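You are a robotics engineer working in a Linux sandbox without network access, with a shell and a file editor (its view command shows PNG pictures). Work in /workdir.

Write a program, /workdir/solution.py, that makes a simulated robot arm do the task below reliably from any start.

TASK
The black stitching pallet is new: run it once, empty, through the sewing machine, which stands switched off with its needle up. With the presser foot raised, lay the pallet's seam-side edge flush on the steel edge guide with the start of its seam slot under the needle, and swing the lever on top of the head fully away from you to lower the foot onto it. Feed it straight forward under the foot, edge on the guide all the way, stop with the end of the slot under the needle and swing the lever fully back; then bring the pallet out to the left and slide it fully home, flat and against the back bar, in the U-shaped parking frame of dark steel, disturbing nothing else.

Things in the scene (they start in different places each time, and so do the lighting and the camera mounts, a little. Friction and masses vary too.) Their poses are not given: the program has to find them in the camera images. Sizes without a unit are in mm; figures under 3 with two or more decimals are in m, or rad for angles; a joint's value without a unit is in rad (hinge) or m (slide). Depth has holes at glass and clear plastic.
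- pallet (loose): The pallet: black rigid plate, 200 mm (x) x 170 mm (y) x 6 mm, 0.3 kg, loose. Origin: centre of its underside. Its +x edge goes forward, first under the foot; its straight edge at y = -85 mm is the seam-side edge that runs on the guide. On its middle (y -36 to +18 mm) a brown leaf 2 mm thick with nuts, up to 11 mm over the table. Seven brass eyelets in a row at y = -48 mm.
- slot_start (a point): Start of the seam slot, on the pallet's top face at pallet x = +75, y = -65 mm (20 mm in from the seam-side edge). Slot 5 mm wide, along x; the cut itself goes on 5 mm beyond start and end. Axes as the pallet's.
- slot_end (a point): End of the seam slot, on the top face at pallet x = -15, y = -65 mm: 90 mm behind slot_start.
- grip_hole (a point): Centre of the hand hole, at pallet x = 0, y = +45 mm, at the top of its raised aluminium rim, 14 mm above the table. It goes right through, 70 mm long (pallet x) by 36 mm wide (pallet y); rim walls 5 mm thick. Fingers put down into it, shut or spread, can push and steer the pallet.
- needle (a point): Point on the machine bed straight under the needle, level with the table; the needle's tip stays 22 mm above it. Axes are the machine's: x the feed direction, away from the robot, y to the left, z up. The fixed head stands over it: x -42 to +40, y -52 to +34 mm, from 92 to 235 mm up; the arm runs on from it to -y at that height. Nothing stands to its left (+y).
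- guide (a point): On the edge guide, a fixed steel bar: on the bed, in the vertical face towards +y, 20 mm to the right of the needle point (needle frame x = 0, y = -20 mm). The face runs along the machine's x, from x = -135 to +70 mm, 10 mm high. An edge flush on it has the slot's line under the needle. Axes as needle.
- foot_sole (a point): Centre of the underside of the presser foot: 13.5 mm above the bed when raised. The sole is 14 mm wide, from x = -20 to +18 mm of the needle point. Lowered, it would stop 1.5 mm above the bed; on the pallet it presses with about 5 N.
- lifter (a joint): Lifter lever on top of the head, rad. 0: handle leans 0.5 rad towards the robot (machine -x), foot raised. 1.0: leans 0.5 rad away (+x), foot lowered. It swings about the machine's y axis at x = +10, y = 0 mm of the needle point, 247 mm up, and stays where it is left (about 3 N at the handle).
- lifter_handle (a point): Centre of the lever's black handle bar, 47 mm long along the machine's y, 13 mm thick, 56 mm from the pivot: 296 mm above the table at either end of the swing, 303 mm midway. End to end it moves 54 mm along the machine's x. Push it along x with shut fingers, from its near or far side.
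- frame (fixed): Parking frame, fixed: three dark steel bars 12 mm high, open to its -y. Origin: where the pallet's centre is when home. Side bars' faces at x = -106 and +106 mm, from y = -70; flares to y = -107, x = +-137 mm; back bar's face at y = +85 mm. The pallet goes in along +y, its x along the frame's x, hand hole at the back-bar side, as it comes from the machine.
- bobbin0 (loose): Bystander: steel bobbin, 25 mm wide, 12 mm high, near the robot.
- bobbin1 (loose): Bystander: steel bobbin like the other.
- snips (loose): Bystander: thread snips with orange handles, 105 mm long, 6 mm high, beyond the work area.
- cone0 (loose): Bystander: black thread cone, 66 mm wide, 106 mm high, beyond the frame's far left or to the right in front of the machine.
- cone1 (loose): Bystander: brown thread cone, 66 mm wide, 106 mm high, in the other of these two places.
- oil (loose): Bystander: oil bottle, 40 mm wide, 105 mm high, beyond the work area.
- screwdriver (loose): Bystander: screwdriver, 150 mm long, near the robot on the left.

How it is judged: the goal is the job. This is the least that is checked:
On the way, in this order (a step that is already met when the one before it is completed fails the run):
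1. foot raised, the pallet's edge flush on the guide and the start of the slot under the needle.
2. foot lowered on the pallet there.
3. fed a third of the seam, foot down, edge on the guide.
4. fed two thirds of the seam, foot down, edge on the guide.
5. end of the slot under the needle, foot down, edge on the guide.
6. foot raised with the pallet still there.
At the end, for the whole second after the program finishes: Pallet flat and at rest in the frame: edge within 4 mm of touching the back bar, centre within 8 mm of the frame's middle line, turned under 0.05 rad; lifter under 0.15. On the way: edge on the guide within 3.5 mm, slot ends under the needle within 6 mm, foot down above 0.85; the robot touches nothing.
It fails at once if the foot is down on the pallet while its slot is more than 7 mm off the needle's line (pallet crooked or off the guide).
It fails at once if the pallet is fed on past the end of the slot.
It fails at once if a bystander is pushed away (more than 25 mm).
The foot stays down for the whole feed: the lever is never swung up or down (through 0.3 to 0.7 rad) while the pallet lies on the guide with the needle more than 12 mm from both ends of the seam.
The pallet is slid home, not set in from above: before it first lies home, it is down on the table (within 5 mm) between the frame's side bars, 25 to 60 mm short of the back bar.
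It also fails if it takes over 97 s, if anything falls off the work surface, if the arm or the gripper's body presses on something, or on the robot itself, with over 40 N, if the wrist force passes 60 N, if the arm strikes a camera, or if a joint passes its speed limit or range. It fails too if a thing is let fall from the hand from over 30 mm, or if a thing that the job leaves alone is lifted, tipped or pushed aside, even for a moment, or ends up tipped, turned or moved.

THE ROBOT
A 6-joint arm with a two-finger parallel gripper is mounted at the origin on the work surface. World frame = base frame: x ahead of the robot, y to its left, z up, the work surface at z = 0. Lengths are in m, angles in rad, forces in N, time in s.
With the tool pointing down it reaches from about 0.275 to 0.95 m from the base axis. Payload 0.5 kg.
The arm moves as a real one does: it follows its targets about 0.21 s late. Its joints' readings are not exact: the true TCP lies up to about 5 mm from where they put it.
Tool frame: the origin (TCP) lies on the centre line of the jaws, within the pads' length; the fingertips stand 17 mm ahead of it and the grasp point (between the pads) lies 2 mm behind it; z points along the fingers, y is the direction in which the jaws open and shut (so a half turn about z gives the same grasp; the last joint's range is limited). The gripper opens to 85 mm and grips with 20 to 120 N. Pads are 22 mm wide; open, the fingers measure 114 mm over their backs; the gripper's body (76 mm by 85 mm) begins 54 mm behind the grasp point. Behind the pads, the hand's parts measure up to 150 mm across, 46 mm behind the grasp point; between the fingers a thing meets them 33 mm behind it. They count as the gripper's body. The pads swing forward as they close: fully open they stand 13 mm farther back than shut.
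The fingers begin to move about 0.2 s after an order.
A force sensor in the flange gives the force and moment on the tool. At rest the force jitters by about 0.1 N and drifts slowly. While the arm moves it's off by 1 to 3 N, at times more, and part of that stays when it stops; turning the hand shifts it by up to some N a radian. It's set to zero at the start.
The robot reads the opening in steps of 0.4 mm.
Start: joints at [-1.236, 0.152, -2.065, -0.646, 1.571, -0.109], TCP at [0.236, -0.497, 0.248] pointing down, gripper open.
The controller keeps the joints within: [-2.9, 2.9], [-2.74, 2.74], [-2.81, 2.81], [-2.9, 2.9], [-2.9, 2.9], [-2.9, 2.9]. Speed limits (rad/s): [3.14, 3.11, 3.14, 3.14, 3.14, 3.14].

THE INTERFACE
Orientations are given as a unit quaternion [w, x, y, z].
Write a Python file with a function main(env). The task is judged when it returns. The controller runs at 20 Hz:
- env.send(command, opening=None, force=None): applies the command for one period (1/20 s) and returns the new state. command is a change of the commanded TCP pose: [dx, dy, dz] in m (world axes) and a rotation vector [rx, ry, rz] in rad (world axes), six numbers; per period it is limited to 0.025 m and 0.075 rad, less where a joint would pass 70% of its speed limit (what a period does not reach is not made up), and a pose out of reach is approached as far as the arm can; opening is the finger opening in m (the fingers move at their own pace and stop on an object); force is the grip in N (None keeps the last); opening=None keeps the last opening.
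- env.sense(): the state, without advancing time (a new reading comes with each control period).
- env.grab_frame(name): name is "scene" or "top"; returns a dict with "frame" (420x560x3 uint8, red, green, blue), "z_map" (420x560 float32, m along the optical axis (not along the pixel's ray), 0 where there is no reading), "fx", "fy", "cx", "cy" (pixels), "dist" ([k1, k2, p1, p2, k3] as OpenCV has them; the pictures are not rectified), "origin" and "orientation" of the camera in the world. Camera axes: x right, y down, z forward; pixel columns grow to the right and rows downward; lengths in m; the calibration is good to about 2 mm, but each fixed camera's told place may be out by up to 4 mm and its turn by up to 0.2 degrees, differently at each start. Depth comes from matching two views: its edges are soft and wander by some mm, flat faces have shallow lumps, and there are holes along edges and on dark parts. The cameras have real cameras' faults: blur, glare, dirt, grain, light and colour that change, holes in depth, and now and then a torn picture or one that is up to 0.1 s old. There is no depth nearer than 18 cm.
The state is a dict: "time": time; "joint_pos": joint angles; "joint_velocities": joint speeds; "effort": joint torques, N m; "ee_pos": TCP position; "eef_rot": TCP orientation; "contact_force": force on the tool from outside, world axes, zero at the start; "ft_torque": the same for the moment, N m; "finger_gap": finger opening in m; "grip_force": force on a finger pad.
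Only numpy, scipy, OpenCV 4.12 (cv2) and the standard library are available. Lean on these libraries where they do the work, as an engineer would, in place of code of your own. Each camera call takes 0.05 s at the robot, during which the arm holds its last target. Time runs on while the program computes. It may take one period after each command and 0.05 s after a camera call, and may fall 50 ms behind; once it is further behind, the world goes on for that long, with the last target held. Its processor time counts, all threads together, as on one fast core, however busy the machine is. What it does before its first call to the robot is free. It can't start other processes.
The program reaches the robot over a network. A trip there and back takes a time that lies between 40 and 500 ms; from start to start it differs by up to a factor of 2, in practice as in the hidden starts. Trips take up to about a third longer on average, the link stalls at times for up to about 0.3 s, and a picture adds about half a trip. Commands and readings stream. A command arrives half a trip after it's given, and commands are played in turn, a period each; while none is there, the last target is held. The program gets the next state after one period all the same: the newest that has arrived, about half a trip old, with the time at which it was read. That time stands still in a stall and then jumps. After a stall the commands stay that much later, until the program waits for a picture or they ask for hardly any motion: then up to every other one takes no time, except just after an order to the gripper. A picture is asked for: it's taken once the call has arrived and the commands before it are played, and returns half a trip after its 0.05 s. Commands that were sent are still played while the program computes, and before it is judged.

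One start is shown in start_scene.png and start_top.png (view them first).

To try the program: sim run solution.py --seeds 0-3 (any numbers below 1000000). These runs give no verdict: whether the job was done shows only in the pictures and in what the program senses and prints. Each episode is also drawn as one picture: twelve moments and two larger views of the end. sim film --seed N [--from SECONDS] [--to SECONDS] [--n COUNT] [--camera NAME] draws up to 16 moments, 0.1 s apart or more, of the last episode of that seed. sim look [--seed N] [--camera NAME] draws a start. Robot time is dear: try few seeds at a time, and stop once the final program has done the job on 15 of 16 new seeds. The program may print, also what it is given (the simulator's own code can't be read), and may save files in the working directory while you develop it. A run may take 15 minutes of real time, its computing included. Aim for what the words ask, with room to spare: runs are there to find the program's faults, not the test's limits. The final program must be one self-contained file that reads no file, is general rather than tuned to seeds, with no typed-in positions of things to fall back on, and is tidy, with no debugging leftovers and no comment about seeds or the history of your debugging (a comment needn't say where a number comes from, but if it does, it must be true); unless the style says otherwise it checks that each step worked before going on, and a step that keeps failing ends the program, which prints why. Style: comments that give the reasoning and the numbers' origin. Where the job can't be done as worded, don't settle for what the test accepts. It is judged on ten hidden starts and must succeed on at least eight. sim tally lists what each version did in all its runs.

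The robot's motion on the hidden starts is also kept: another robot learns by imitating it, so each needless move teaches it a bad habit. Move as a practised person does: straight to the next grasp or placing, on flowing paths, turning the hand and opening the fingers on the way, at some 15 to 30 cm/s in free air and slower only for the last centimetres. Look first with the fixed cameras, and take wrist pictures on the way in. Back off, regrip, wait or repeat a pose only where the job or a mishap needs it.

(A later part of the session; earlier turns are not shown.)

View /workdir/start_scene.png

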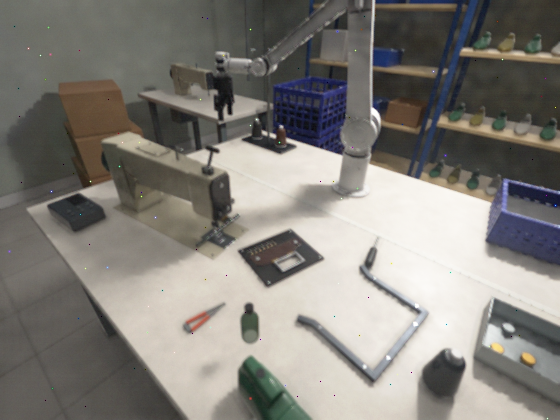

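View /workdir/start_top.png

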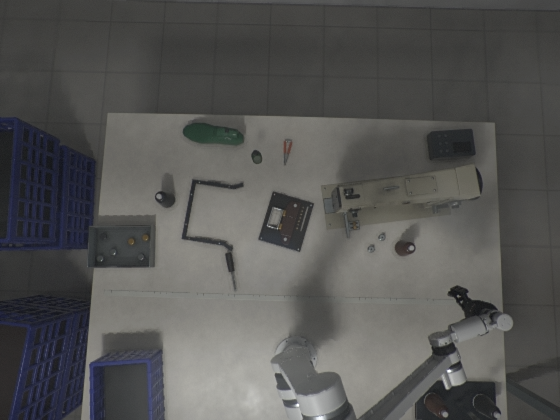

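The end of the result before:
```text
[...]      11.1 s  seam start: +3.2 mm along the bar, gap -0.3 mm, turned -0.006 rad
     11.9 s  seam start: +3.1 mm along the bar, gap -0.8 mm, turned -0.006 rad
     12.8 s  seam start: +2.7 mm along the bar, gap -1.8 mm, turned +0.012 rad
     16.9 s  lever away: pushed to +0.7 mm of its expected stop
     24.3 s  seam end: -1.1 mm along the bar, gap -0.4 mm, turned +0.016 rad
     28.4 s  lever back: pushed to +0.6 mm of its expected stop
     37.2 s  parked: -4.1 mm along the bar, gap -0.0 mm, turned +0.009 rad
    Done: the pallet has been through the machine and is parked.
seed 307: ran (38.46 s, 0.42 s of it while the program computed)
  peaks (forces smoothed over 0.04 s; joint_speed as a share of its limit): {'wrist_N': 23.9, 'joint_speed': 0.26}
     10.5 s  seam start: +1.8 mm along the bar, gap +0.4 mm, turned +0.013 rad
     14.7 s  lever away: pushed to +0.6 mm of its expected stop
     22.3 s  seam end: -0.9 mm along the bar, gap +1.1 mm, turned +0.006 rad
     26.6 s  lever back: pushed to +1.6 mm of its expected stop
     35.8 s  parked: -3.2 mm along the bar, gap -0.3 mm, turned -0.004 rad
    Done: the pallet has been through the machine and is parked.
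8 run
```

```bash
cd /workdir; python3 - <<'E'
from ed import edit
edit(('''        # Finish turning 30 mm out, so that the edge and not a corner meets the guide.
        turned = self.holding(self.machine, SEAM_START + (0, 30 * MM))
        self.square_on_guide(self.slide_to_bar(self.machine, SEAM_START, -1, [(turned, SLIDE_SPEED, 20 * MM)]))
''','''        # Pressing on the guide deflects the hand, which carries the pallet 1 to 2 mm forward (measured).
        aim = SEAM_START - (1.3 * MM, 0)
        # Finish turning 30 mm out, so that the edge and not a corner meets the guide.
        turned = self.holding(self.machine, aim + (0, 30 * MM))
        self.square_on_guide(self.slide_to_bar(self.machine, aim, -1, [(turned, SLIDE_SPEED, 20 * MM)]))
'''))
E
sed -n '86,$p' solution.py
```

```text
# The lightest grip is ample for sliding the 3 N pallet.  The foot's drag, 110 mm to the side
# of the hand, makes the pallet slip in that grip, but not in one of 50 N or more (measured).
LIGHT_GRIP, FIRM_GRIP = 20, 70

FREE_SPEED, SLIDE_SPEED, LEVER_SPEED, FEED_SPEED = 0.28, 0.18, 0.08, 0.05
# An order takes about 0.3 s to act, while force builds at 3 N/mm sideways, 8 N/mm at the lever
# and 16 N/mm downwards (measured).  These speeds keep a touch well under the wrist's 60 N.
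BAR_TOUCH, LEVER_TOUCH, RIM_TOUCH, TABLE_TOUCH = 0.015, 0.009, 0.010, 0.005
ACCELERATION = 0.5


def turn(angle):
    c, s = np.cos(angle), np.sin(angle)
    return np.array([[c, -s], [s, c]])


def to_world(pose, xy):
    return np.asarray(xy) @ turn(pose[2]).T + pose[:2]


def to_local(pose, xy):
    return (np.asarray(xy) - pose[:2]) @ turn(pose[2])


def axis(pose, x, y):
    """A horizontal direction of a thing's frame, as a world vector."""
    return np.append(turn(pose[2]) @ (x, y), 0.0)


def hand_pose(pose, xy, z):
    """The hand at a point of a thing's frame, jaws along that frame's x."""
    return np.array([*to_world(pose, xy), z, pose[2]])


def shape_height(shape, xy, margin=0.0):
    """Height of a shape over points of its own frame; 0 beside it."""
    height = np.zeros(xy.shape[:-1])
    for part in shape:
        inside = (np.abs(to_local(part[:3], xy)) <= part[3:5] + margin).all(axis=-1)
        height = np.maximum(height, part[5] * inside)
    return height


def placed(shape, pose):
    """A shape's blocks in world coordinates."""
    return [np.array([*to_world(pose, part[:2]), pose[2] + part[2], *part[3:]]) for part in shape]


# ---------------------------------------------------------------- seeing

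class Camera:
    """The scene camera, as a source of world points (one per pixel, NaN in holes)."""

    # The part of the table that is searched: ahead of the robot and within its reach.
    AREA_X, AREA_Y = (0.25, 0.95), (-0.55, 0.65)
    MAX_TURN = 0.7          # the things face the robot; they are sought this far either way

    def __init__(self, env):
        self.env = env
        shots = [env.grab_frame("scene") for _ in range(3)]
        shot, depth = shots[0], self._depth(shots)
        self.matrix = np.array([[shot["fx"], 0, shot["cx"]], [0, shot["fy"], shot["cy"]], [0, 0, 1]])
        self.dist = np.asarray(shot["dist"], float)
        self.origin = np.array(shot["origin"], float)
        self.rotation = Rotation.from_quat(shot["orientation"], scalar_first=True).as_matrix()
        rows, cols = depth.shape
        pixels = np.dstack(np.meshgrid(np.arange(cols), np.arange(rows))).astype(float)
        flat = cv2.undistortPoints(pixels.reshape(-1, 1, 2), self.matrix, self.dist)
        self.rays = np.dstack([flat.reshape(rows, cols, 2), np.ones((rows, cols))]) @ self.rotation.T
        self._level(self._points(depth))
        self.first_view = self._points(depth)

    @staticmethod
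    def _depth(shots):
        """The median of three shots is proof against a torn one."""
        return np.median([shot["z_map"] for shot in shots], axis=0)

    def _points(self, depth):
        return self.origin + self.rays * np.where(depth > 0, depth, np.nan)[..., None]

    def _in_area(self, points):
        x, y = points[..., 0], points[..., 1]
        return (x > self.AREA_X[0]) & (x < self.AREA_X[1]) & (y > self.AREA_Y[0]) & (y < self.AREA_Y[1])

    def _level(self, points):
        """Correct the told height and tilt of the camera so that the table lies at z = 0."""
        points = points[::4, ::4]
        table = points[self._in_area(points) & (np.abs(points[..., 2]) < 20 * MM)]
        terms = np.c_[table[:, :2] - self.origin[:2], np.ones(len(table))]
        slope_x, slope_y, height = least_squares(
            lambda plane: terms @ plane - table[:, 2], np.zeros(3), loss="cauchy", f_scale=1.5 * MM).x
        tilt = Rotation.from_rotvec([-slope_y, slope_x, 0]).as_matrix()
        self.rotation, self.rays = tilt @ self.rotation, self.rays @ tilt.T
        self.origin[2] -= height

    def look(self, shots=1):
        return self._points(self._depth([self.env.grab_frame("scene") for _ in range(shots)]))

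    def _project(self, points):
        local = (points.reshape(-1, 3) - self.origin) @ self.rotation
        pixels, _ = cv2.projectPoints(local, np.zeros(3), np.zeros(3), self.matrix, self.dist)
        return pixels.reshape(*points.shape[:-1], 2)

    def _render(self, rays, blocks):
        """Height at which each ray first meets a block or the table, softened like the real depth."""
        nearest = -self.origin[2] / rays[..., 2]
        for part in blocks:
            start, heading = to_local(part[:3], self.origin[:2]), rays[..., :2] @ turn(part[2])
            enter, leave = (part[5] - self.origin[2]) / rays[..., 2], nearest
            for i in (0, 1):
                a, b = (-part[3 + i] - start[i]) / heading[..., i], (part[3 + i] - start[i]) / heading[..., i]
                enter, leave = np.maximum(enter, np.minimum(a, b)), np.minimum(leave, np.maximum(a, b))
            nearest = np.where(enter < leave, enter, nearest)
        return cv2.GaussianBlur(self.origin[2] + rays[..., 2] * nearest, (0, 0), 1.0)

    def fit(self, points, shape, pose, fixtures=()):
        """Refine a low shape's pose until its rendered heights match the seen ones."""
        corners = np.vstack([to_world(part[:3], part[3:5] * [(1, 1), (1, -1), (-1, 1), (-1, -1)])
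                             for part in placed(shape, pose)])
        pixels = self._project(np.c_[corners, np.zeros(len(corners))])
        low, high = np.maximum(pixels.min(axis=0) - 8, 0).astype(int), (pixels.max(axis=0) + 8).astype(int)
        window = np.s_[low[1]:high[1], low[0]:high[0]]
        rays, seen = self.rays[window], points[window][..., 2]
        # Whatever stands higher than 20 mm (hand, foot, head) hides the shape: leave it out.
        usable = np.isfinite(seen) & (ndimage.maximum_filter(np.nan_to_num(seen), 5) < 20 * MM)
        if usable.mean() < 0.25:
            raise JobError("the camera's view of the work is blocked")

        def misfit(p):
            return (self._render(rays, placed(shape, p) + list(fixtures)) + p[3] - seen)[usable]

        def slopes(p):
            # Differences over about a pixel: a rendered edge moves in whole pixels.
            columns = [(misfit(p + d) - misfit(p - d)) / (2 * d.sum()) for d in np.diag([MM, MM, 0.01, 0])[:3]]
            return np.column_stack(columns + [np.ones(usable.sum())])

        return least_squares(misfit, np.append(pose, 0), slopes, loss="soft_l1", f_scale=2 * MM,
                             x_scale=[1, 1, 10, 1], max_nfev=6).x[:3]

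    def find(self, points, shape, name):
        """Find a low shape anywhere in the area: match it to a plan view of the heights, then fit."""
        cell, half = 5 * MM, 30
        grid = np.dstack(np.meshgrid(np.arange(*self.AREA_X, cell), np.arange(*self.AREA_Y, cell), indexing="ij"))
        pixels = self._project(np.dstack([grid, np.full(grid.shape[:2], 6 * MM)])).astype(np.float32)
        plan = cv2.remap(points[..., 2].astype(np.float32), pixels, None, cv2.INTER_NEAREST)
        plan[~(np.abs(plan) < 20 * MM)] = 0
        patch = np.dstack(np.meshgrid(*[np.arange(-half, half + 1) * cell] * 2, indexing="ij"))
        matches = []
        for yaw in np.arange(-self.MAX_TURN, self.MAX_TURN, 0.05):
            template = cv2.GaussianBlur(shape_height(shape, patch @ turn(yaw)).astype(np.float32), (0, 0), 0.8)
            _, score, _, (col, row) = cv2.minMaxLoc(cv2.matchTemplate(plan, template, cv2.TM_CCOEFF_NORMED))
            matches.append((score, *grid[row + half, col + half], yaw))
        score, *pose = max(matches)
        if score < 0.6:     # true matches score about 0.9 (measured)
            raise JobError(f"cannot find the {name} (best match {score:.2f})")
        return self.fit(points, shape, np.array(pose))

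    def find_machine(self, points):
        """The needle's pose, from the upright faces that the camera sees: the head's left and
        far faces fix the place, the arm's long far side fixes the turn."""
        walls = points[self._in_area(points) & (np.abs(points[..., 2] - 0.17) < 0.04)][:, :2]

        # Start from the straight line, roughly across the feed, that holds the most points.
        lines = []
        for yaw in np.arange(-self.MAX_TURN, self.MAX_TURN, 0.01):
            counts, edges = np.histogram(walls @ turn(yaw)[:, 0], bins=300, range=(0, 1.2))
            counts = counts[1:] + counts[:-1]
            lines.append((counts.max(), edges[counts.argmax() + 1], yaw))
        _, far, yaw = max(lines)
        x, y = (walls @ turn(yaw)).T
        end_face = y[np.abs(x - far + HEAD_FAR) < 25 * MM]
        if len(end_face) < 50:
            raise JobError("cannot find the sewing machine")
        pose = np.append(turn(yaw) @ (far - HEAD_FAR, np.median(end_face) - HEAD_LEFT), yaw)

        for _ in range(3):
            # The bounds keep clear of the faces' rounded edges and of the column.
            x, y = to_local(pose, walls).T
            far_face = walls[(np.abs(x - HEAD_FAR) < 8 * MM) & (y > -45 * MM) & (y < 15 * MM)]
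            left_face = walls[(np.abs(y - HEAD_LEFT) < 8 * MM) & (np.abs(x) < 22 * MM)]
            arm_side = walls[(np.abs(x - HEAD_FAR) < 12 * MM) & (y > -280 * MM) & (y < -70 * MM)]
            if min(len(far_face), len(left_face), len(arm_side)) < 25:
                raise JobError("cannot make out the sewing machine's head")
            pose = least_squares(
                lambda p: np.concatenate([to_local(p, far_face)[:, 0] - HEAD_FAR,
                                          to_local(p, left_face)[:, 1] - HEAD_LEFT,
                                          to_local(p, arm_side) @ (1, -ARM_SIDE[1]) - ARM_SIDE[0]]),
                pose, loss="soft_l1", f_scale=MM).x
        return pose

    def hand_offset(self, points, hand):
        """How far the hand is seen from where the arm reads it, as (x, y) along and across the jaws.
        The gripper's base is a cylinder of 38 mm radius from 120 to 150 mm above the TCP (measured)."""
        reading, radius = hand[[0, 1, 3]], 38 * MM
        xy = to_local(reading, points[np.abs(points[..., 2] - hand[2] - 135 * MM) < 14 * MM][:, :2])
        facing = to_local(reading, self.origin[:2])
        # Use only the side that faces the camera: the depth smears at the outline.
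        xy = xy[(np.abs(np.linalg.norm(xy, axis=1) - radius) < 12 * MM)
                & (xy @ facing / np.linalg.norm(facing) > 20 * MM)]
        if len(xy) < 30:
            return np.zeros(2)      # not seen well enough to do better than the arm's reading
        return least_squares(lambda centre: np.linalg.norm(xy - centre, axis=1) - radius,
                             np.zeros(2), loss="soft_l1", f_scale=MM).x

    def find_bystanders(self, points, pallet, machine, frame):
        """Points on anything low enough to be in the way that is not part of the job."""
        height = np.nan_to_num(points[..., 2], nan=-1.0)
        # At the outline of a tall thing the depth smears into points in mid-air; drop those.
        solid = ndimage.morphological_gradient(height, 3) < 15 * MM
        raised = (height > 3 * MM) & (height < 0.12) & solid & self._in_area(points)
        # Specks of a few pixels are lumps in the depth, not things.
        labels, _ = ndimage.label(raised)
        things = points[raised & (np.bincount(labels.ravel())[labels] > 20)][::3]
        known = placed(PALLET, pallet) + placed(FRAME, frame) + placed([block(-140, 75, -450, 40, 1)], machine)
        return things[shape_height(known, things[:, :2], margin=20 * MM) == 0]


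def handle_side(points, machine):
    """+1 if the lever's handle is seen leaning away, -1 if towards the robot, 0 if not seen."""
    level = points[np.abs(points[..., 2] - 0.298) < 12 * MM]
    x, y = to_local(machine, level[:, :2]).T
    x = x[(np.abs(y) < 30 * MM) & (np.abs(x - PIVOT_X) < 45 * MM)]
    return int(np.sign(np.median(x) - PIVOT_X)) if len(x) >= 8 else 0


# ---------------------------------------------------------------- moving

def rounded_path(start, legs):
    """Poses about 1 mm apart along straight legs (pose, speed, radius), each corner rounded
    over its radius, with the speed allowed at each pose and the distance between poses."""
    scale = np.array([1, 1, 1, 0.2])        # a radian counts as 0.2 m, which also caps the turn rate
    corners = [start * scale] + [pose * scale for pose, _, _ in legs]
    points, limits = [corners[0]], [legs[0][1]]

    def extend(via, end, speed):
        begin = points[-1]
        count = int((np.linalg.norm(via - begin) + np.linalg.norm(end - via)) / MM)
        t = np.linspace(0, 1, count + 2)[1:, None]
        if np.linalg.norm(end - begin) > 1e-6:
            points.extend((1 - t) ** 2 * begin + 2 * t * (1 - t) * via + t ** 2 * end)
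            limits.extend([speed] * len(t))

    for i, (_, speed, radius) in enumerate(legs, start=1):
        corner = corners[i]
        after = corners[min(i + 1, len(legs))]
        room_in, room_out = np.linalg.norm(corner - points[-1]), np.linalg.norm(after - corner)
        radius = min(radius, room_in, room_out)
        entry = corner + (points[-1] - corner) * radius / max(room_in, 1e-9)
        extend((points[-1] + entry) / 2, entry, speed)
        extend(corner, corner + (after - corner) * radius / max(room_out, 1e-9), speed)
    points = np.array(points)
    steps = np.linalg.norm(np.diff(points, axis=0), axis=1) + 1e-9
    limits = np.array(limits)
    if len(steps) > 1:
        # Slow down in bends so that the sideways acceleration stays as gentle as the rest.
        headings = np.diff(points, axis=0) / steps[:, None]
        curvature = np.linalg.norm(np.diff(headings, axis=0), axis=1) / steps[1:]
        limits[1:-1] = np.minimum(limits[1:-1], np.sqrt(2 * ACCELERATION / (curvature + 1e-9)))
    return points / scale, limits, steps


class Arm:
    """Smooth moves and guarded touches with the hand pointing down."""

    def __init__(self, env):
        self.env = env
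        self.target = self.pose
        self.loads = deque([self.load], maxlen=5)
        self.opening, self.grip_force = None, LIGHT_GRIP
        # While the pallet is held, force feedback adds a small trim to the target.
        self.trim = np.zeros(4)
        self.unloaded = None    # vertical force read just before gripping
        self.braced = None      # during the feed: its direction, and the load read before it

    @property
    def state(self):
        return self.env.sense()

    @property
    def pose(self):
        jaws = Rotation.from_quat(self.state["eef_rot"], scalar_first=True).apply([0, -1, 0])
        return np.append(self.state["ee_pos"], np.arctan2(jaws[1], jaws[0]))

    @property
    def load(self):
        """The newest force on the hand, and torque about the vertical."""
        return np.append(self.state["contact_force"], self.state["ft_torque"][2])
< truncated lines 288-381 >
...             and self.state["finger_gap"] > HELD_GAP - 2 * MM, 1.2)
        if abs(self.state["finger_gap"] - HELD_GAP) > 3 * MM:
            return False
        # Tighten only now: a firm grip that is too shallow would squeeze the pallet out.
        self.grip_force, self.unloaded = force, unloaded
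        self.send(self.target)
        return True

    def release(self):
        """Let go.  The target goes to where the arm is, so that it does not spring on when freed."""
        self.target, self.trim = self.target + self.trim, np.zeros(4)
        self.unloaded, self.braced, self.opening = None, None, ENTRY_GAP
        self.send(self.pose)
        if not self.wait(lambda: self.state["finger_gap"] < HELD_GAP - MM, 1.5):
            raise JobError("the fingers do not let go of the pallet")
        self.grip_force = LIGHT_GRIP


def at_height(pose, z):
    return np.array([pose[0], pose[1], z, pose[3]])


# ---------------------------------------------------------------- the job

class Job:
    def __init__(self, env):
        self.camera = Camera(env)
        points = self.camera.first_view
        self.pallet = self.camera.find(points, PALLET, "pallet")
        self.frame = self.camera.find(points, FRAME, "parking frame")
        self.machine = self.camera.find_machine(points)
        self.bystanders = self.camera.find_bystanders(points, self.pallet, self.machine, self.frame)
        self.fixtures = placed(GUIDE, self.machine) + placed(FRAME, self.frame)
        self.arm = Arm(env)
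        self.offset = np.zeros(2)       # the hand as the camera sees it, less the arm's reading
        self.yaw_trim = 0.0     # the arm's yaw reading less the yaw of the pallet that it holds
        self.hold = HOLE        # the arm's reading in the frame of the pallet as the camera sees it
        self.grip_z = None      # TCP reading with the tips on the table, once that has been felt
        self.lever = -1         # the side to which the handle should lean now

    def run(self):
        # Coming down from 140 mm keeps the fingertips above the 106 mm cones on the way.
        self.grip([(self.over_hole(self.pallet, 0.14), FREE_SPEED, 0.08)], LIGHT_GRIP)
        self.lay_on_guide()
        self.grip(self.swing_lever(+1), FIRM_GRIP)
        self.feed()
        self.grip(self.swing_lever(-1), LIGHT_GRIP)
        self.park()

    def report(self, text):
        print(f"{self.arm.state['time']:5.1f} s  {text}")

    def holding(self, pose, centre):
        """The hand pose that puts the pallet's centre at a point of a frame, square to that frame."""
        return hand_pose(pose, centre + self.hold, self.arm.target[2]) + (0, 0, 0, self.yaw_trim)

    def over_hole(self, pallet, z):
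        """The hand pose that centres the fingers over the hand hole of a pallet at this pose."""
        return hand_pose(pallet, HOLE - self.offset, z) + (0, 0, 0, self.yaw_trim)

    def see_pallet(self, shots=1):
        """Find the held pallet anew, starting from where the hand says it is.  Returns the view."""
        points = self.camera.look(shots)
        x, y, _, yaw = self.arm.pose - (0, 0, 0, self.yaw_trim)
        expected = np.append((x, y) - turn(yaw) @ self.hold, yaw)
        self.pallet = self.camera.fit(points, PALLET, expected, self.fixtures)
        # The pallet was gripped square, and this partly hidden view tells its turn only roughly.
        hold = to_local(np.append(self.pallet[:2], yaw), (x, y))
        wrong_lever = handle_side(points, self.machine) == -self.lever
        if shots == 1 and (wrong_lever or np.linalg.norm(hold - self.hold) > 4.5 * MM):
            return self.see_pallet(shots=3)     # a surprise may be a torn picture
        if wrong_lever:
            raise JobError("the lever is not where it should be")
        self.hold = hold
        return points

    def confirm(self, name, pose, centre, push, tolerance):
        """Check with the camera that the pallet's centre is at a point of a frame: along x within a
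        tolerance, square, and against the bar that lies along y (push = +1 or -1).  If it is not,
        slide it the rest of the way and look again."""
        for attempt in range(TRIES + 1):
            self.see_pallet()
            along, across = centre - to_local(pose, self.pallet[:2])
            gap, skew = push * across, self.pallet[2] - pose[2]
            self.report(f"{name}: {-along / MM:+.1f} mm along the bar, gap {gap / MM:+.1f} mm, turned {skew:+.3f} rad")
            # With the pallet partly hidden, the gap reads up to 2.6 mm and the turn up to 0.03 rad
            # out (measured).
            if abs(along) < tolerance and -5 * MM < gap < 3 * MM and abs(skew) < 0.045:
                return
            if attempt == TRIES or max(abs(along), abs(gap)) > 15 * MM:
                raise JobError(f"cannot bring the pallet to its place ({name})")
            rest = axis(pose, along, push * max(gap, 0))        # never away from the bar
            self.arm.move([(self.arm.target + np.append(rest, 0), BAR_TOUCH, 0)])
            self.arm.settle()

    def grip(self, approach, force):
        """Follow legs that end over the hand hole, put the fingers down into it and spread them."""
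        arm, down = self.arm, np.array([0, 0, -1.0])
        hole = approach[-1][0]
        for _ in range(TRIES):
            felt = self.grip_z is not None
            table_z, doubt = (self.grip_z, 1.5 * MM) if felt else (TABLE_Z, ARM_ERROR)
            above = at_height(hole, table_z + RIM_HEIGHT + doubt)
            arm.move(approach + [(above, FREE_SPEED, 0)], end_speed=RIM_TOUCH, opening=ENTRY_GAP)
            unloaded = arm.steady_load[2]
            if felt:
                arm.touch(down, RIM_HEIGHT + doubt, RIM_TOUCH)
            elif not arm.touch(down, RIM_HEIGHT, RIM_TOUCH, catch_up=False):
                arm.touch(down, 2 * doubt + 2 * MM, TABLE_TOUCH)
            reached = arm.pose[2]
            if reached < table_z + RIM_HEIGHT / 2 and arm.spread(force, unloaded):
                self.grip_z, self.hold = reached, HOLE - self.offset
                points = self.see_pallet()
                # Along the jaws the fingers have centred the pallet, so there it shows the offset best.
                self.offset = np.array([-self.hold[0], self.camera.hand_offset(points, arm.pose)[1]])
                return
            # The 22 mm fingers have only 7 mm to spare on each side.  Lift them off the rim, see
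            # where hand and pallet really are, and aim again.
            self.report("the fingers missed the hand hole")
            arm.opening = ENTRY_GAP
            arm.move([(at_height(arm.target, above[2] + 5 * MM), SLIDE_SPEED, 0)])
            points = self.camera.look(shots=3)
            self.pallet = self.camera.fit(points, PALLET, self.pallet, self.fixtures)
            self.offset = self.camera.hand_offset(points, arm.pose)
            hole = self.over_hole(self.pallet, arm.target[2])
            approach = [(hole, SLIDE_SPEED, 3 * MM)]
        raise JobError("cannot get the fingers into the hand hole")

    def slide_to_bar(self, pose, centre, push, approach):
        """Slide the pallet to a point of a frame, the last of the way along that frame's y
        (push = +1 or -1) until its edge meets a bar.  Returns the load read before they met."""
        # The camera places the pallet to about 2 mm; feel for the bar from 4 mm short.
        short = self.holding(pose, centre - (0, push * 4 * MM))
        self.arm.move(approach + [(short, SLIDE_SPEED / 2, 0)], end_speed=BAR_TOUCH)
        free = self.arm.steady_load
        self.arm.touch(axis(pose, 0, push), 14 * MM, BAR_TOUCH)
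        return free

    def square_on_guide(self, free):
        """Turn the pallet until its edge lies flush; the arm's yaw can read 0.02 rad out (measured).

        The torque tells where along the edge the guide pushes.  If one end touches alone, that is
        60 mm behind the hand (the guide's end) or 100 mm ahead (the pallet's corner).  A push from
        well between the two means that both ends touch."""
        arm, edge = self.arm, PALLET_HALF[1] + HOLE[1]
        for _ in range(round(3.0 / PERIOD)):
            load = arm.load - free
            friction, pressure = load[:2] @ turn(self.machine[2])
            torque = load[3] - edge * friction
            where = torque / max(pressure, 3)
            if pressure > 4 and -35 * MM < where < 50 * MM:
                yaw = arm.pose[3]
                arm.send(np.append(arm.target[:3], yaw))
                # Keep the correction for the later steps, less the grip's own twist under this
                # torque (about 40 N m/rad, measured).
                self.yaw_trim = yaw - self.machine[2] + load[3] / 40
                return
            # Yield to the torque, pivoting about the end that touches, and keep some 9 N on the guide.
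            so_far = arm.target[3] - self.machine[2]
            twist = np.clip(so_far + 0.08 * torque * PERIOD, -0.06, 0.06) - so_far
            outward = -where * twist + 0.5 * MM * (pressure - 9) * PERIOD
            arm.send(arm.target + np.append(axis(self.machine, 0, outward), twist))
        raise JobError("the pallet's edge does not come flush with the guide")

    def lay_on_guide(self):
        # Pressing on the guide deflects the hand, which carries the pallet 1 to 2 mm forward (measured).
        aim = SEAM_START - (1.3 * MM, 0)
        # Finish turning 30 mm out, so that the edge and not a corner meets the guide.
        turned = self.holding(self.machine, aim + (0, 30 * MM))
        self.square_on_guide(self.slide_to_bar(self.machine, aim, -1, [(turned, SLIDE_SPEED, 20 * MM)]))
        self.confirm("seam start", self.machine, SEAM_START, -1, 3 * MM)
        # The arm's error changes a little from place to place; the lever needs its value here.
        self.offset[0] = -self.hold[0]

    def swing_lever(self, side):
        """Leave the pallet and push the handle to its far (+1) or near (-1) stop.  Returns the legs
        that lead back over the hand hole."""
        arm, machine = self.arm, self.machine
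        over_hole = self.over_hole(np.append(self.pallet[:2], machine[2]), LEVER_Z)
        self.grip_z = arm.pose[2]
        arm.release()

        def over_head(x, y=0.0):
            return hand_pose(machine, (x, y) - self.offset, LEVER_Z)

        behind = PIVOT_X - side * (HANDLE_THROW + PUSH_REACH + 20 * MM)
        stop = PIVOT_X + side * (HANDLE_THROW - PUSH_REACH)
        push = axis(machine, side, 0)
        # Rise beside the head.  With a 95 mm bend the tips cross its edge over 40 mm above it.
        beside, bend = SEAM_START[1] + HOLE[1], 95 * MM
        arm.move([(at_height(arm.target, CLEAR_Z), FREE_SPEED, 25 * MM),
                  (over_head(behind, beside), FREE_SPEED, bend),
                  (over_head(behind), FREE_SPEED, 15 * MM),
                  (over_head(stop - side * 3 * MM), LEVER_SPEED, 0)], end_speed=LEVER_TOUCH, opening=0.0)
        earlier = np.inf
        for _ in range(TRIES):
            touched = arm.touch(push, 16 * MM, LEVER_TOUCH)
            beyond = (arm.pose - over_head(stop))[:3] @ push
            self.report(f"lever {'away' if side > 0 else 'back'}: pushed to {beyond / MM:+.1f} mm of its expected stop")
            # Resistance that comes early is the stop only if it comes at the same place again.
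            if touched and (beyond > -3.5 * MM or (abs(beyond - earlier) < MM and beyond > -7 * MM)):
                break
            earlier = beyond
            arm.move([(arm.target - np.append(push, 0) * 5 * MM, LEVER_SPEED, 0)])
            arm.settle()
        else:
            raise JobError("the lever does not swing to its stop")
        self.lever = side
        return [(over_head(stop - side * 15 * MM), FREE_SPEED, 10 * MM), (over_hole, FREE_SPEED, bend)]

    def feed(self):
        arm = self.arm
        # Aiming 1 mm into the guide keeps the edge on it.  Under the foot's drag the fingers give: about
        # 1 mm back, 1 mm down and 0.02 rad in twist (measured).  The hand allows for that from the
        # outset, and bracing adds twist if the drag calls for more.
        lean, back, give = np.array([0, -1 * MM]), np.array([1 * MM, 0]), np.array([0, 0, 0.8 * MM, 0.02])
        arm.brace(axis(self.machine, 1, 0))
        arm.move([(self.holding(self.machine, SEAM_START + lean + (8 * MM, 0)) + give, FEED_SPEED, 4 * MM),
                  (self.holding(self.machine, SEAM_END + lean + back) + give, FEED_SPEED, 0)])
        arm.settle()
        # With much friction the arm stops a few mm short; the picture tells what is left to feed.
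        self.confirm("seam end", self.machine, SEAM_END, -1, 2.5 * MM)

    def clearances(self, legs, min_height=0.0):
        """Distance from the pallet to the nearest bystander, at intervals along these legs."""
        things, gaps = self.bystanders[self.bystanders[:, 2] > min_height, :2], []
        for x, y, _, yaw in rounded_path(self.arm.target, legs)[0][::15]:
            offsets = np.abs(to_local(np.array([x, y, yaw]), things) + self.hold) - PALLET_HALF
            gaps.append(np.linalg.norm(np.maximum(offsets, 0), axis=1).min(initial=np.inf))
        return np.array(gaps)

    def park(self):
        arm = self.arm
        # Lined up with its leading edge (85 mm) 15 mm outside the flares (107 mm).
        mouth = self.holding(self.frame, np.array([0, -207 * MM]))
        # Leave the guide before turning, or a corner would dig into it.
        off_guide = arm.target + np.append(axis(self.machine, -8 * MM, 25 * MM), 0)

        def route(bow):
            middle = (off_guide + mouth) / 2 + np.append(axis(self.machine, bow, 0), 0)
            return [(off_guide, SLIDE_SPEED, 20 * MM), (middle, SLIDE_SPEED, 60 * MM), (mouth, SLIDE_SPEED, 35 * MM)]

        # The last 40 mm of the snips' points are too thin to show in the depth, so ask for 55 mm of
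        # room: take the straightest route that has it, or else the one that lacks least.
        routes = [route(bow * MM) for bow in (0, -15, -30, -45, 15, 30)]
        legs = min(routes, key=lambda legs: np.sum(np.maximum(55 * MM - self.clearances(legs), 0) ** 2))
        # Something only a few mm high may be a lump in the depth: worth a detour, but not a stop.
        if self.clearances(legs, min_height=7 * MM).min() == 0:
            raise JobError("a bystander blocks the way to the parking frame")
        inside = (self.holding(self.frame, np.array([0, -30 * MM])), SLIDE_SPEED, 0)
        self.slide_to_bar(self.frame, np.zeros(2), +1, legs + [inside])
        self.confirm("parked", self.frame, np.zeros(2), +1, 6 * MM)
        arm.release()
        arm.move([(at_height(arm.target, CLEAR_Z + 20 * MM), FREE_SPEED, 0)])
        arm.wait(lambda: arm.pose[2] > CLEAR_Z, 1.0)


def main(env):
    try:
        Job(env).run()
    except JobError as error:
        print(f"Stopped: {error}.")
    else:
        print("Done: the pallet has been through the machine and is parked.")
```

```bash
cd /workdir; python3 - <<'E'
from ed import edit
edit(("# Finish turning 30 mm out, so that","# Turn on the way to a point 30 mm out, so that"))
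E
awk 'length>120' solution.py; md5sum solution.py; sim run solution.py --seeds 400-407 | tee f1.txt | grep -v "drawn\|printed"
```

```text
0cc4f260aa058b402cbf3e729c4fbff9  solution.py
seed 400: ran (38.07 s, 0.4 s of it while the program computed)
  peaks (forces smoothed over 0.04 s; joint_speed as a share of its limit): {'wrist_N': 26.61, 'joint_speed': 0.26}
     10.4 s  seam start: -0.3 mm along the bar, gap -1.9 mm, turned -0.001 rad
     14.4 s  lever away: pushed to +0.2 mm of its expected stop
     22.0 s  seam end: -1.5 mm along the bar, gap -0.1 mm, turned +0.005 rad
     26.2 s  lever back: pushed to +0.7 mm of its expected stop
     35.3 s  parked: -3.0 mm along the bar, gap -0.7 mm, turned -0.006 rad
    Done: the pallet has been through the machine and is parked.
seed 401: ran (36.98 s, 0.33 s of it while the program computed)
  peaks (forces smoothed over 0.04 s; joint_speed as a share of its limit): {'wrist_N': 29.92, 'joint_speed': 0.25}
     10.0 s  seam start: +0.4 mm along the bar, gap +1.6 mm, turned +0.011 rad
     14.2 s  lever away: pushed to +1.5 mm of its expected stop
     21.4 s  seam end: -2.1 mm along the bar, gap +0.1 mm, turned +0.002 rad
     25.6 s  lever back: pushed to +1.0 mm of its expected stop
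     34.3 s  parked: -3.0 mm along the bar, gap +0.4 mm, turned -0.002 rad
    Done: the pallet has been through the machine and is parked.
seed 402: ran (36.74 s, 0.36 s of it while the program computed)
  peaks (forces smoothed over 0.04 s; joint_speed as a share of its limit): {'wrist_N': 21.73, 'joint_speed': 0.26}
     10.1 s  seam start: -0.0 mm along the bar, gap +0.6 mm, turned +0.015 rad
     14.2 s  lever away: pushed to +1.5 mm of its expected stop
     21.5 s  seam end: -1.8 mm along the bar, gap -0.7 mm, turned -0.013 rad
     25.4 s  lever back: pushed to -0.1 mm of its expected stop
     34.1 s  parked: -1.5 mm along the bar, gap +0.3 mm, turned +0.006 rad
    Done: the pallet has been through the machine and is parked.
seed 403: ran (38.79 s, 0.52 s of it while the program computed)
  peaks (forces smoothed over 0.04 s; joint_speed as a share of its limit): {'wrist_N': 22.08, 'joint_speed': 0.27}
     10.6 s  seam start: +2.4 mm along the bar, gap -0.1 mm, turned -0.021 rad
     14.7 s  lever away: pushed to +1.7 mm of its expected stop
     22.2 s  seam end: -0.4 mm along the bar, gap +0.1 mm, turned +0.006 rad
     26.4 s  lever back: pushed to +0.8 mm of its expected stop
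     36.1 s  parked: -4.5 mm along the bar, gap +0.0 mm, turned +0.003 rad
    Done: the pallet has been through the machine and is parked.
seed 404: ran (37.16 s, 0.4 s of it while the program computed)
  peaks (forces smoothed over 0.04 s; joint_speed as a share of its limit): {'wrist_N': 19.11, 'joint_speed': 0.26}
     10.4 s  seam start: +1.5 mm along the bar, gap -1.1 mm, turned +0.008 rad
     14.7 s  lever away: pushed to +1.6 mm of its expected stop
     21.8 s  seam end: -2.1 mm along the bar, gap +0.7 mm, turned +0.012 rad
     25.9 s  lever back: pushed to -0.2 mm of its expected stop
     34.4 s  parked: -1.9 mm along the bar, gap +0.5 mm, turned +0.002 rad
    Done: the pallet has been through the machine and is parked.
seed 405: ran (37.81 s, 0.34 s of it while the program computed)
  peaks (forces smoothed over 0.04 s; joint_speed as a share of its limit): {'wrist_N': 19.56, 'joint_speed': 0.25}
     10.5 s  seam start: -1.9 mm along the bar, gap +0.0 mm, turned -0.014 rad
     14.6 s  lever away: pushed to -0.6 mm of its expected stop
     21.9 s  seam end: +1.1 mm along the bar, gap +0.7 mm, turned +0.018 rad
     26.3 s  lever back: pushed to +1.4 mm of its expected stop
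     35.2 s  parked: -2.0 mm along the bar, gap +0.7 mm, turned +0.004 rad
    Done: the pallet has been through the machine and is parked.
seed 406: ran (38.38 s, 0.36 s of it while the program computed)
  peaks (forces smoothed over 0.04 s; joint_speed as a share of its limit): {'wrist_N': 20.79, 'joint_speed': 0.27}
     10.9 s  seam start: +0.2 mm along the bar, gap -1.0 mm, turned +0.008 rad
     15.0 s  lever away: pushed to +0.3 mm of its expected stop
     22.2 s  seam end: -0.4 mm along the bar, gap -0.2 mm, turned -0.004 rad
     26.7 s  lever back: pushed to +2.5 mm of its expected stop
     35.7 s  parked: -2.2 mm along the bar, gap +0.3 mm, turned +0.009 rad
    Done: the pallet has been through the machine and is parked.
seed 407: ran (38.48 s, 0.42 s of it while the program computed)
  peaks (forces smoothed over 0.04 s; joint_speed as a share of its limit): {'wrist_N': 24.96, 'joint_speed': 0.26}
     10.5 s  seam start: +0.5 mm along the bar, gap -0.3 mm, turned +0.012 rad
     14.6 s  lever away: pushed to +0.7 mm of its expected stop
     22.1 s  seam end: -0.7 mm along the bar, gap -0.2 mm, turned +0.018 rad
     26.3 s  lever back: pushed to +0.6 mm of its expected stop
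     35.8 s  parked: -3.7 mm along the bar, gap +0.2 mm, turned +0.003 rad
    Done: the pallet has been through the machine and is parked.
8 run
```

```bash
cd /workdir; sim run solution.py --seeds 408-415 | tee f2.txt | grep -v "drawn\|printed"; sim tally | tail -4; python3 - <<'E'
import cv2,numpy as np,re
P=re.findall(r"picture: (\S+)",open("f1.txt").read()+open("f2.txt").read()); T=[]
for p in P:
    im=cv2.imread(p); T.append(im[im.shape[0]-400:im.shape[0]-20,620:1160])
cv2.imwrite("pics/r.png",np.vstack([np.hstack(T[i:i+4]) for i in range(0,16,4)]))
E
sim film --seed 415 --from 9 --to 33 --n 16 --camera scene
```

View /workdir/pics/r.png

```text
seed 408: ran (41.05 s, 0.37 s of it while the program computed)
  peaks (forces smoothed over 0.04 s; joint_speed as a share of its limit): {'wrist_N': 20.65, 'joint_speed': 0.24}
      5.3 s  the fingers missed the hand hole
     13.5 s  seam start: -2.9 mm along the bar, gap +0.3 mm, turned +0.007 rad
     17.5 s  lever away: pushed to -0.2 mm of its expected stop
     24.7 s  seam end: +0.1 mm along the bar, gap -0.5 mm, turned -0.019 rad
     29.2 s  lever back: pushed to +1.9 mm of its expected stop
     38.2 s  parked: +1.2 mm along the bar, gap +0.7 mm, turned +0.003 rad
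    Done: the pallet has been through the machine and is parked.
seed 409: ran (38.33 s, 0.42 s of it while the program computed)
  peaks (forces smoothed over 0.04 s; joint_speed as a share of its limit): {'wrist_N': 27.74, 'joint_speed': 0.27}
     10.2 s  seam start: -0.8 mm along the bar, gap +0.9 mm, turned -0.029 rad
     14.1 s  lever away: pushed to -0.9 mm of its expected stop
     21.8 s  seam end: +0.6 mm along the bar, gap -0.7 mm, turned +0.004 rad
     26.2 s  lever back: pushed to +2.2 mm of its expected stop
     35.2 s  parked: -2.1 mm along the bar, gap +0.5 mm, turned +0.006 rad
    Done: the pallet has been through the machine and is parked.
seed 410: ran (38.61 s, 0.44 s of it while the program computed)
  peaks (forces smoothed over 0.04 s; joint_speed as a share of its limit): {'wrist_N': 24.86, 'joint_speed': 0.26}
     10.6 s  seam start: +0.5 mm along the bar, gap -0.2 mm, turned +0.010 rad
     15.1 s  lever away: pushed to +1.9 mm of its expected stop
     22.7 s  seam end: -2.1 mm along the bar, gap +1.2 mm, turned -0.005 rad
     26.8 s  lever back: pushed to -0.4 mm of its expected stop
     35.9 s  parked: -0.2 mm along the bar, gap -0.3 mm, turned +0.010 rad
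    Done: the pallet has been through the machine and is parked.
seed 411: ran (36.86 s, 0.38 s of it while the program computed)
  peaks (forces smoothed over 0.04 s; joint_speed as a share of its limit): {'wrist_N': 21.16, 'joint_speed': 0.27}
     10.1 s  seam start: -0.1 mm along the bar, gap -0.4 mm, turned -0.002 rad
     14.1 s  lever away: pushed to +1.0 mm of its expected stop
     21.4 s  seam end: -2.3 mm along the bar, gap -0.3 mm, turned +0.016 rad
     25.6 s  lever back: pushed to +0.1 mm of its expected stop
     34.2 s  parked: -1.2 mm along the bar, gap +0.5 mm, turned +0.006 rad
    Done: the pallet has been through the machine and is parked.
seed 412: ran (39.35 s, 0.41 s of it while the program computed)
  peaks (forces smoothed over 0.04 s; joint_speed as a share of its limit): {'wrist_N': 23.16, 'joint_speed': 0.28}
     11.5 s  seam start: -0.0 mm along the bar, gap -0.6 mm, turned +0.000 rad
     15.4 s  lever away: pushed to -1.3 mm of its expected stop
     23.1 s  seam end: -0.8 mm along the bar, gap -1.1 mm, turned +0.003 rad
     27.5 s  lever back: pushed to +2.5 mm of its expected stop
     36.6 s  parked: -2.1 mm along the bar, gap -0.1 mm, turned +0.004 rad
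    Done: the pallet has been through the machine and is parked.
seed 413: ran (37.7 s, 0.38 s of it while the program computed)
  peaks (forces smoothed over 0.04 s; joint_speed as a share of its limit): {'wrist_N': 19.64, 'joint_speed': 0.26}
     10.7 s  seam start: +1.8 mm along the bar, gap +0.4 mm, turned -0.012 rad
     14.9 s  lever away: pushed to +1.3 mm of its expected stop
     22.1 s  seam end: -1.0 mm along the bar, gap -0.1 mm, turned +0.007 rad
     26.2 s  lever back: pushed to +0.6 mm of its expected stop
     34.9 s  parked: -4.1 mm along the bar, gap -0.0 mm, turned +0.006 rad
    Done: the pallet has been through the machine and is parked.
seed 414: ran (39.43 s, 0.28 s of it while the program computed)
  peaks (forces smoothed over 0.04 s; joint_speed as a share of its limit): {'wrist_N': 26.25, 'joint_speed': 0.26}
     11.3 s  seam start: -0.2 mm along the bar, gap +0.4 mm, turned -0.005 rad
     15.4 s  lever away: pushed to -0.7 mm of its expected stop
     22.9 s  seam end: +1.1 mm along the bar, gap +0.7 mm, turned +0.003 rad
     27.4 s  lever back: pushed to +1.6 mm of its expected stop
     36.5 s  parked: -3.4 mm along the bar, gap -0.3 mm, turned -0.005 rad
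    Done: the pallet has been through the machine and is parked.
seed 415: ran (38.48 s, 0.5 s of it while the program computed)
  peaks (forces smoothed over 0.04 s; joint_speed as a share of its limit): {'wrist_N': 25.96, 'joint_speed': 0.25}
     11.3 s  seam start: +0.4 mm along the bar, gap -0.5 mm, turned +0.003 rad
     15.3 s  lever away: pushed to +0.8 mm of its expected stop
     22.5 s  seam end: -0.4 mm along the bar, gap -0.1 mm, turned -0.017 rad
     26.8 s  lever back: pushed to +1.6 mm of its expected stop
     35.6 s  parked: -2.7 mm along the bar, gap +0.1 mm, turned -0.001 rad
    Done: the pallet has been through the machine and is parked.
8 run
version 15, dev.py: 3 runs, on seeds 100-101,207; peak wrist force 25 N, highest fall 0 mm, largest shift of a thing to be left alone 0 mm
version 16, dev.py: 3 runs, on seeds 4,100,207; peak wrist force 25 N, highest fall 0 mm, largest shift of a thing to be left alone 0 mm
version 17, solution.py: 8 runs, on seeds 300-307; peak wrist force 25 N, highest fall 0 mm, largest shift of a thing to be left alone 0 mm
version 18, solution.py as it stands: 16 runs, on seeds 400-415; peak wrist force 30 N, highest fall 0 mm, largest shift of a thing to be left alone 0 mm
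picture: /workdir/pics/part_1_415.png
```

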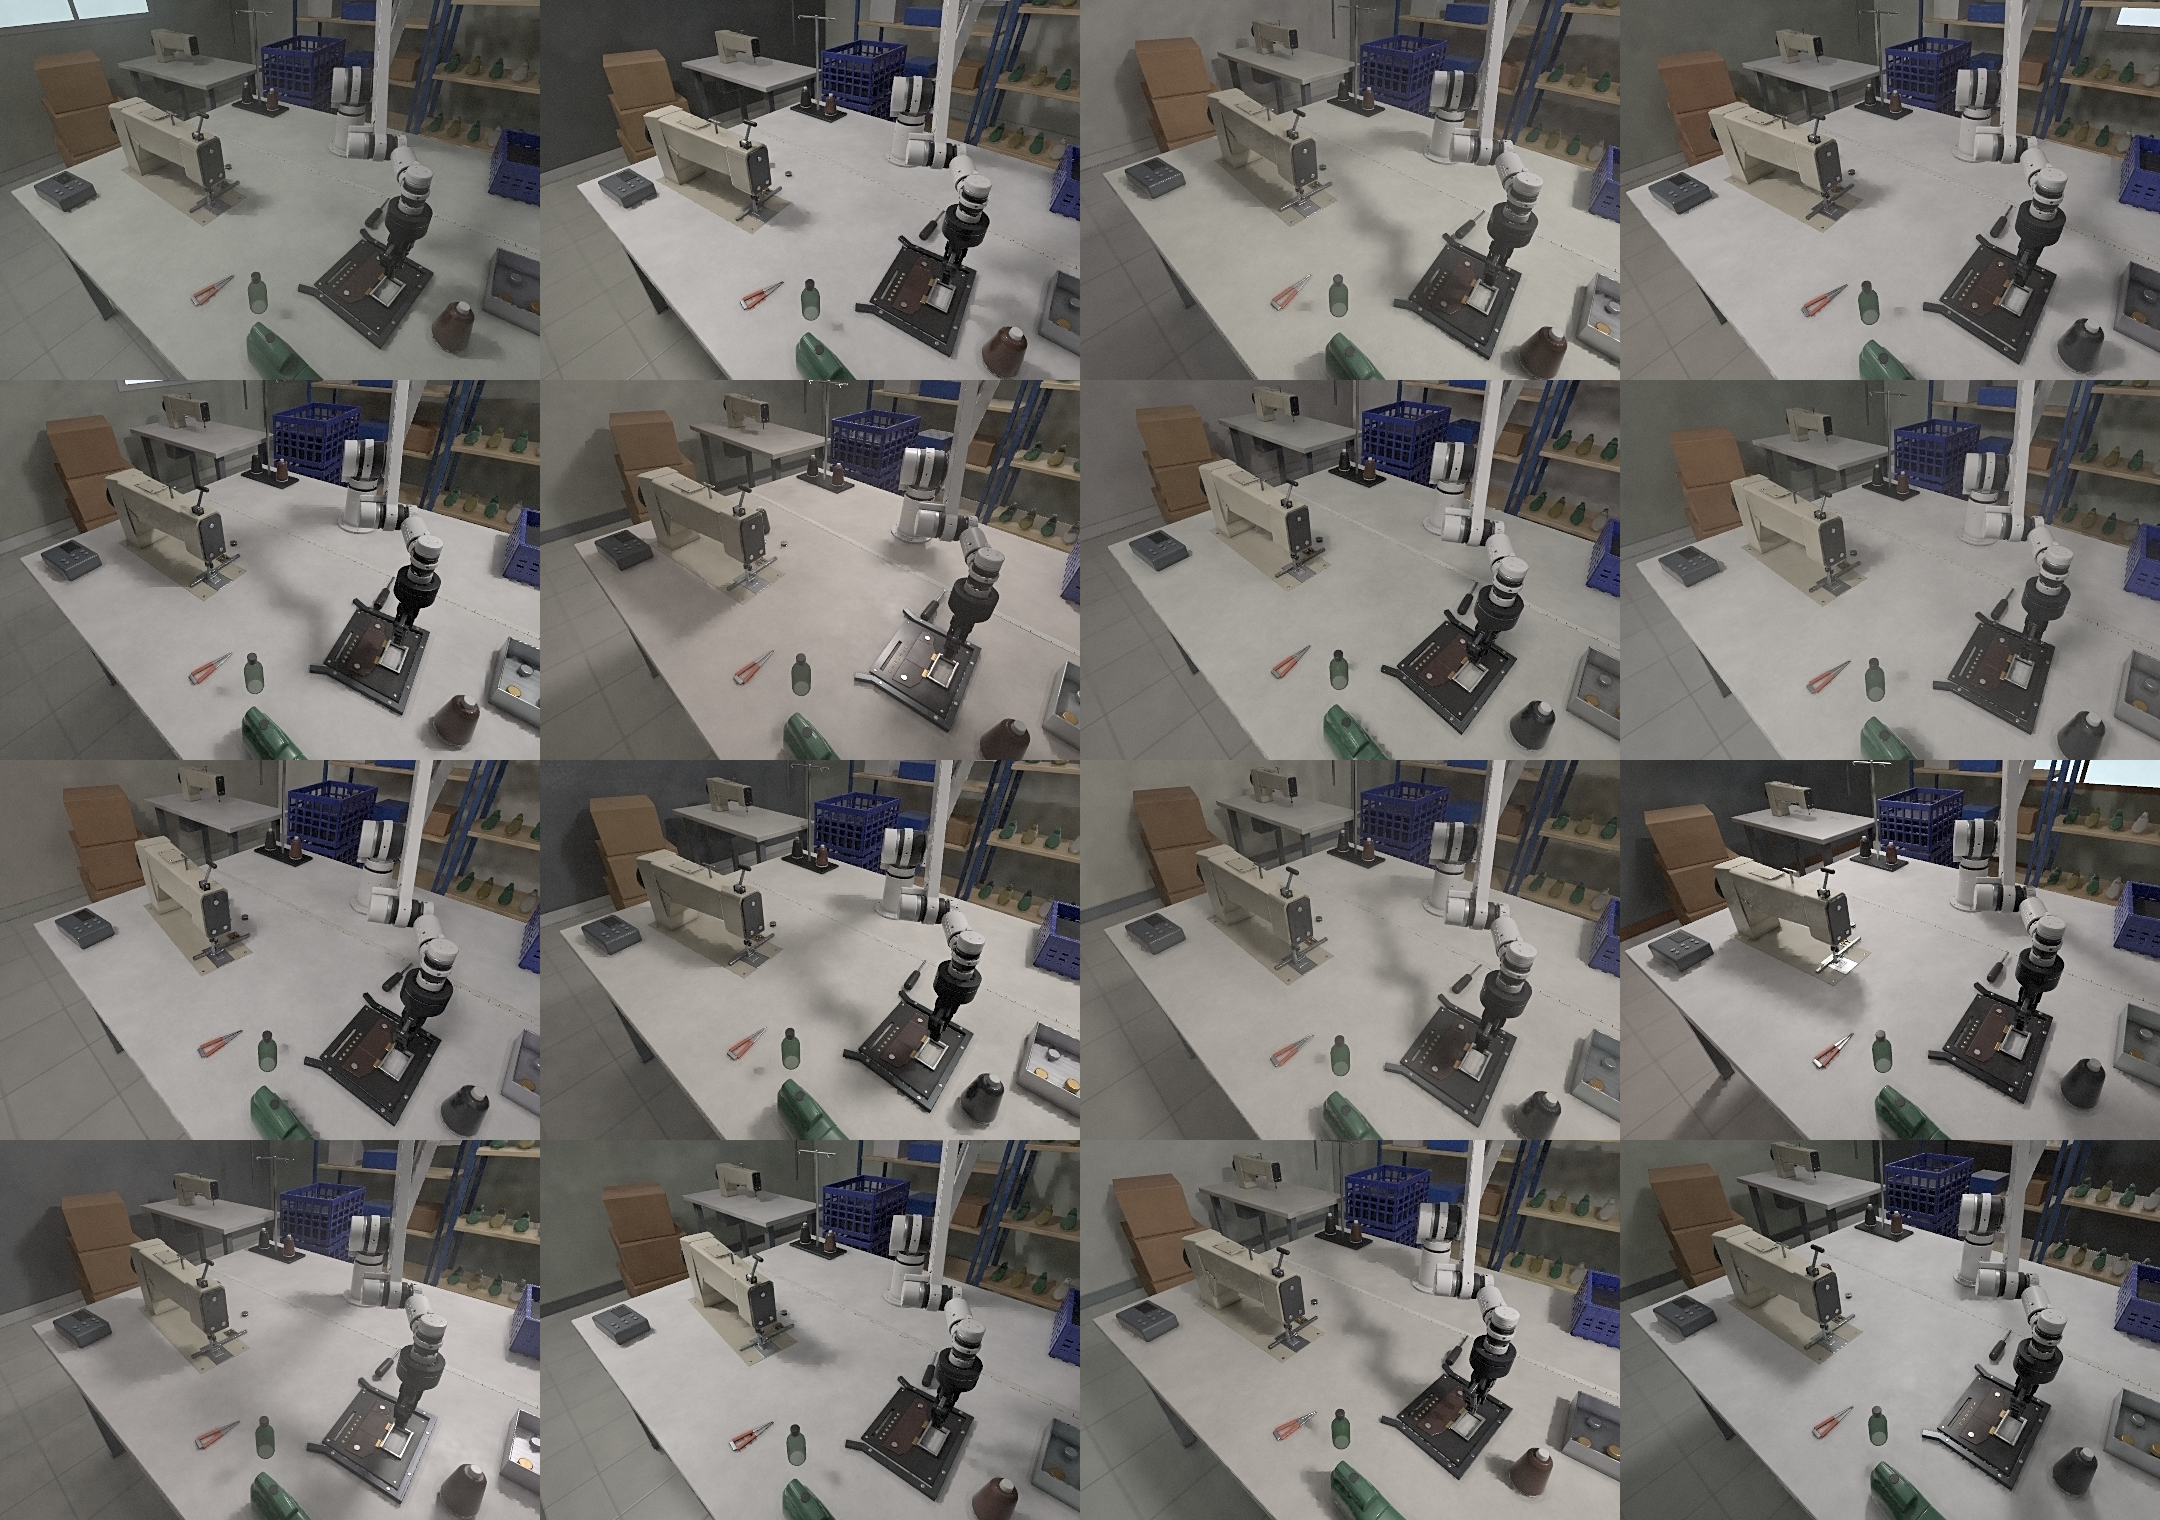

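```bash
cd /workdir; mkdir -p scratch; for f in *.py *.txt data; do [ "$f" = solution.py ] || mv "$f" scratch/; done; rm -rf __pycache__; md5sum solution.py; ls; sim tally | tail -1
```

```text
0cc4f260aa058b402cbf3e729c4fbff9  solution.py
pics
scratch
solution.py
start_scene.png
start_top.png
version 18, solution.py as it stands: 16 runs, on seeds 400-415; peak wrist force 30 N, highest fall 0 mm, largest shift of a thing to be left alone 0 mm
```

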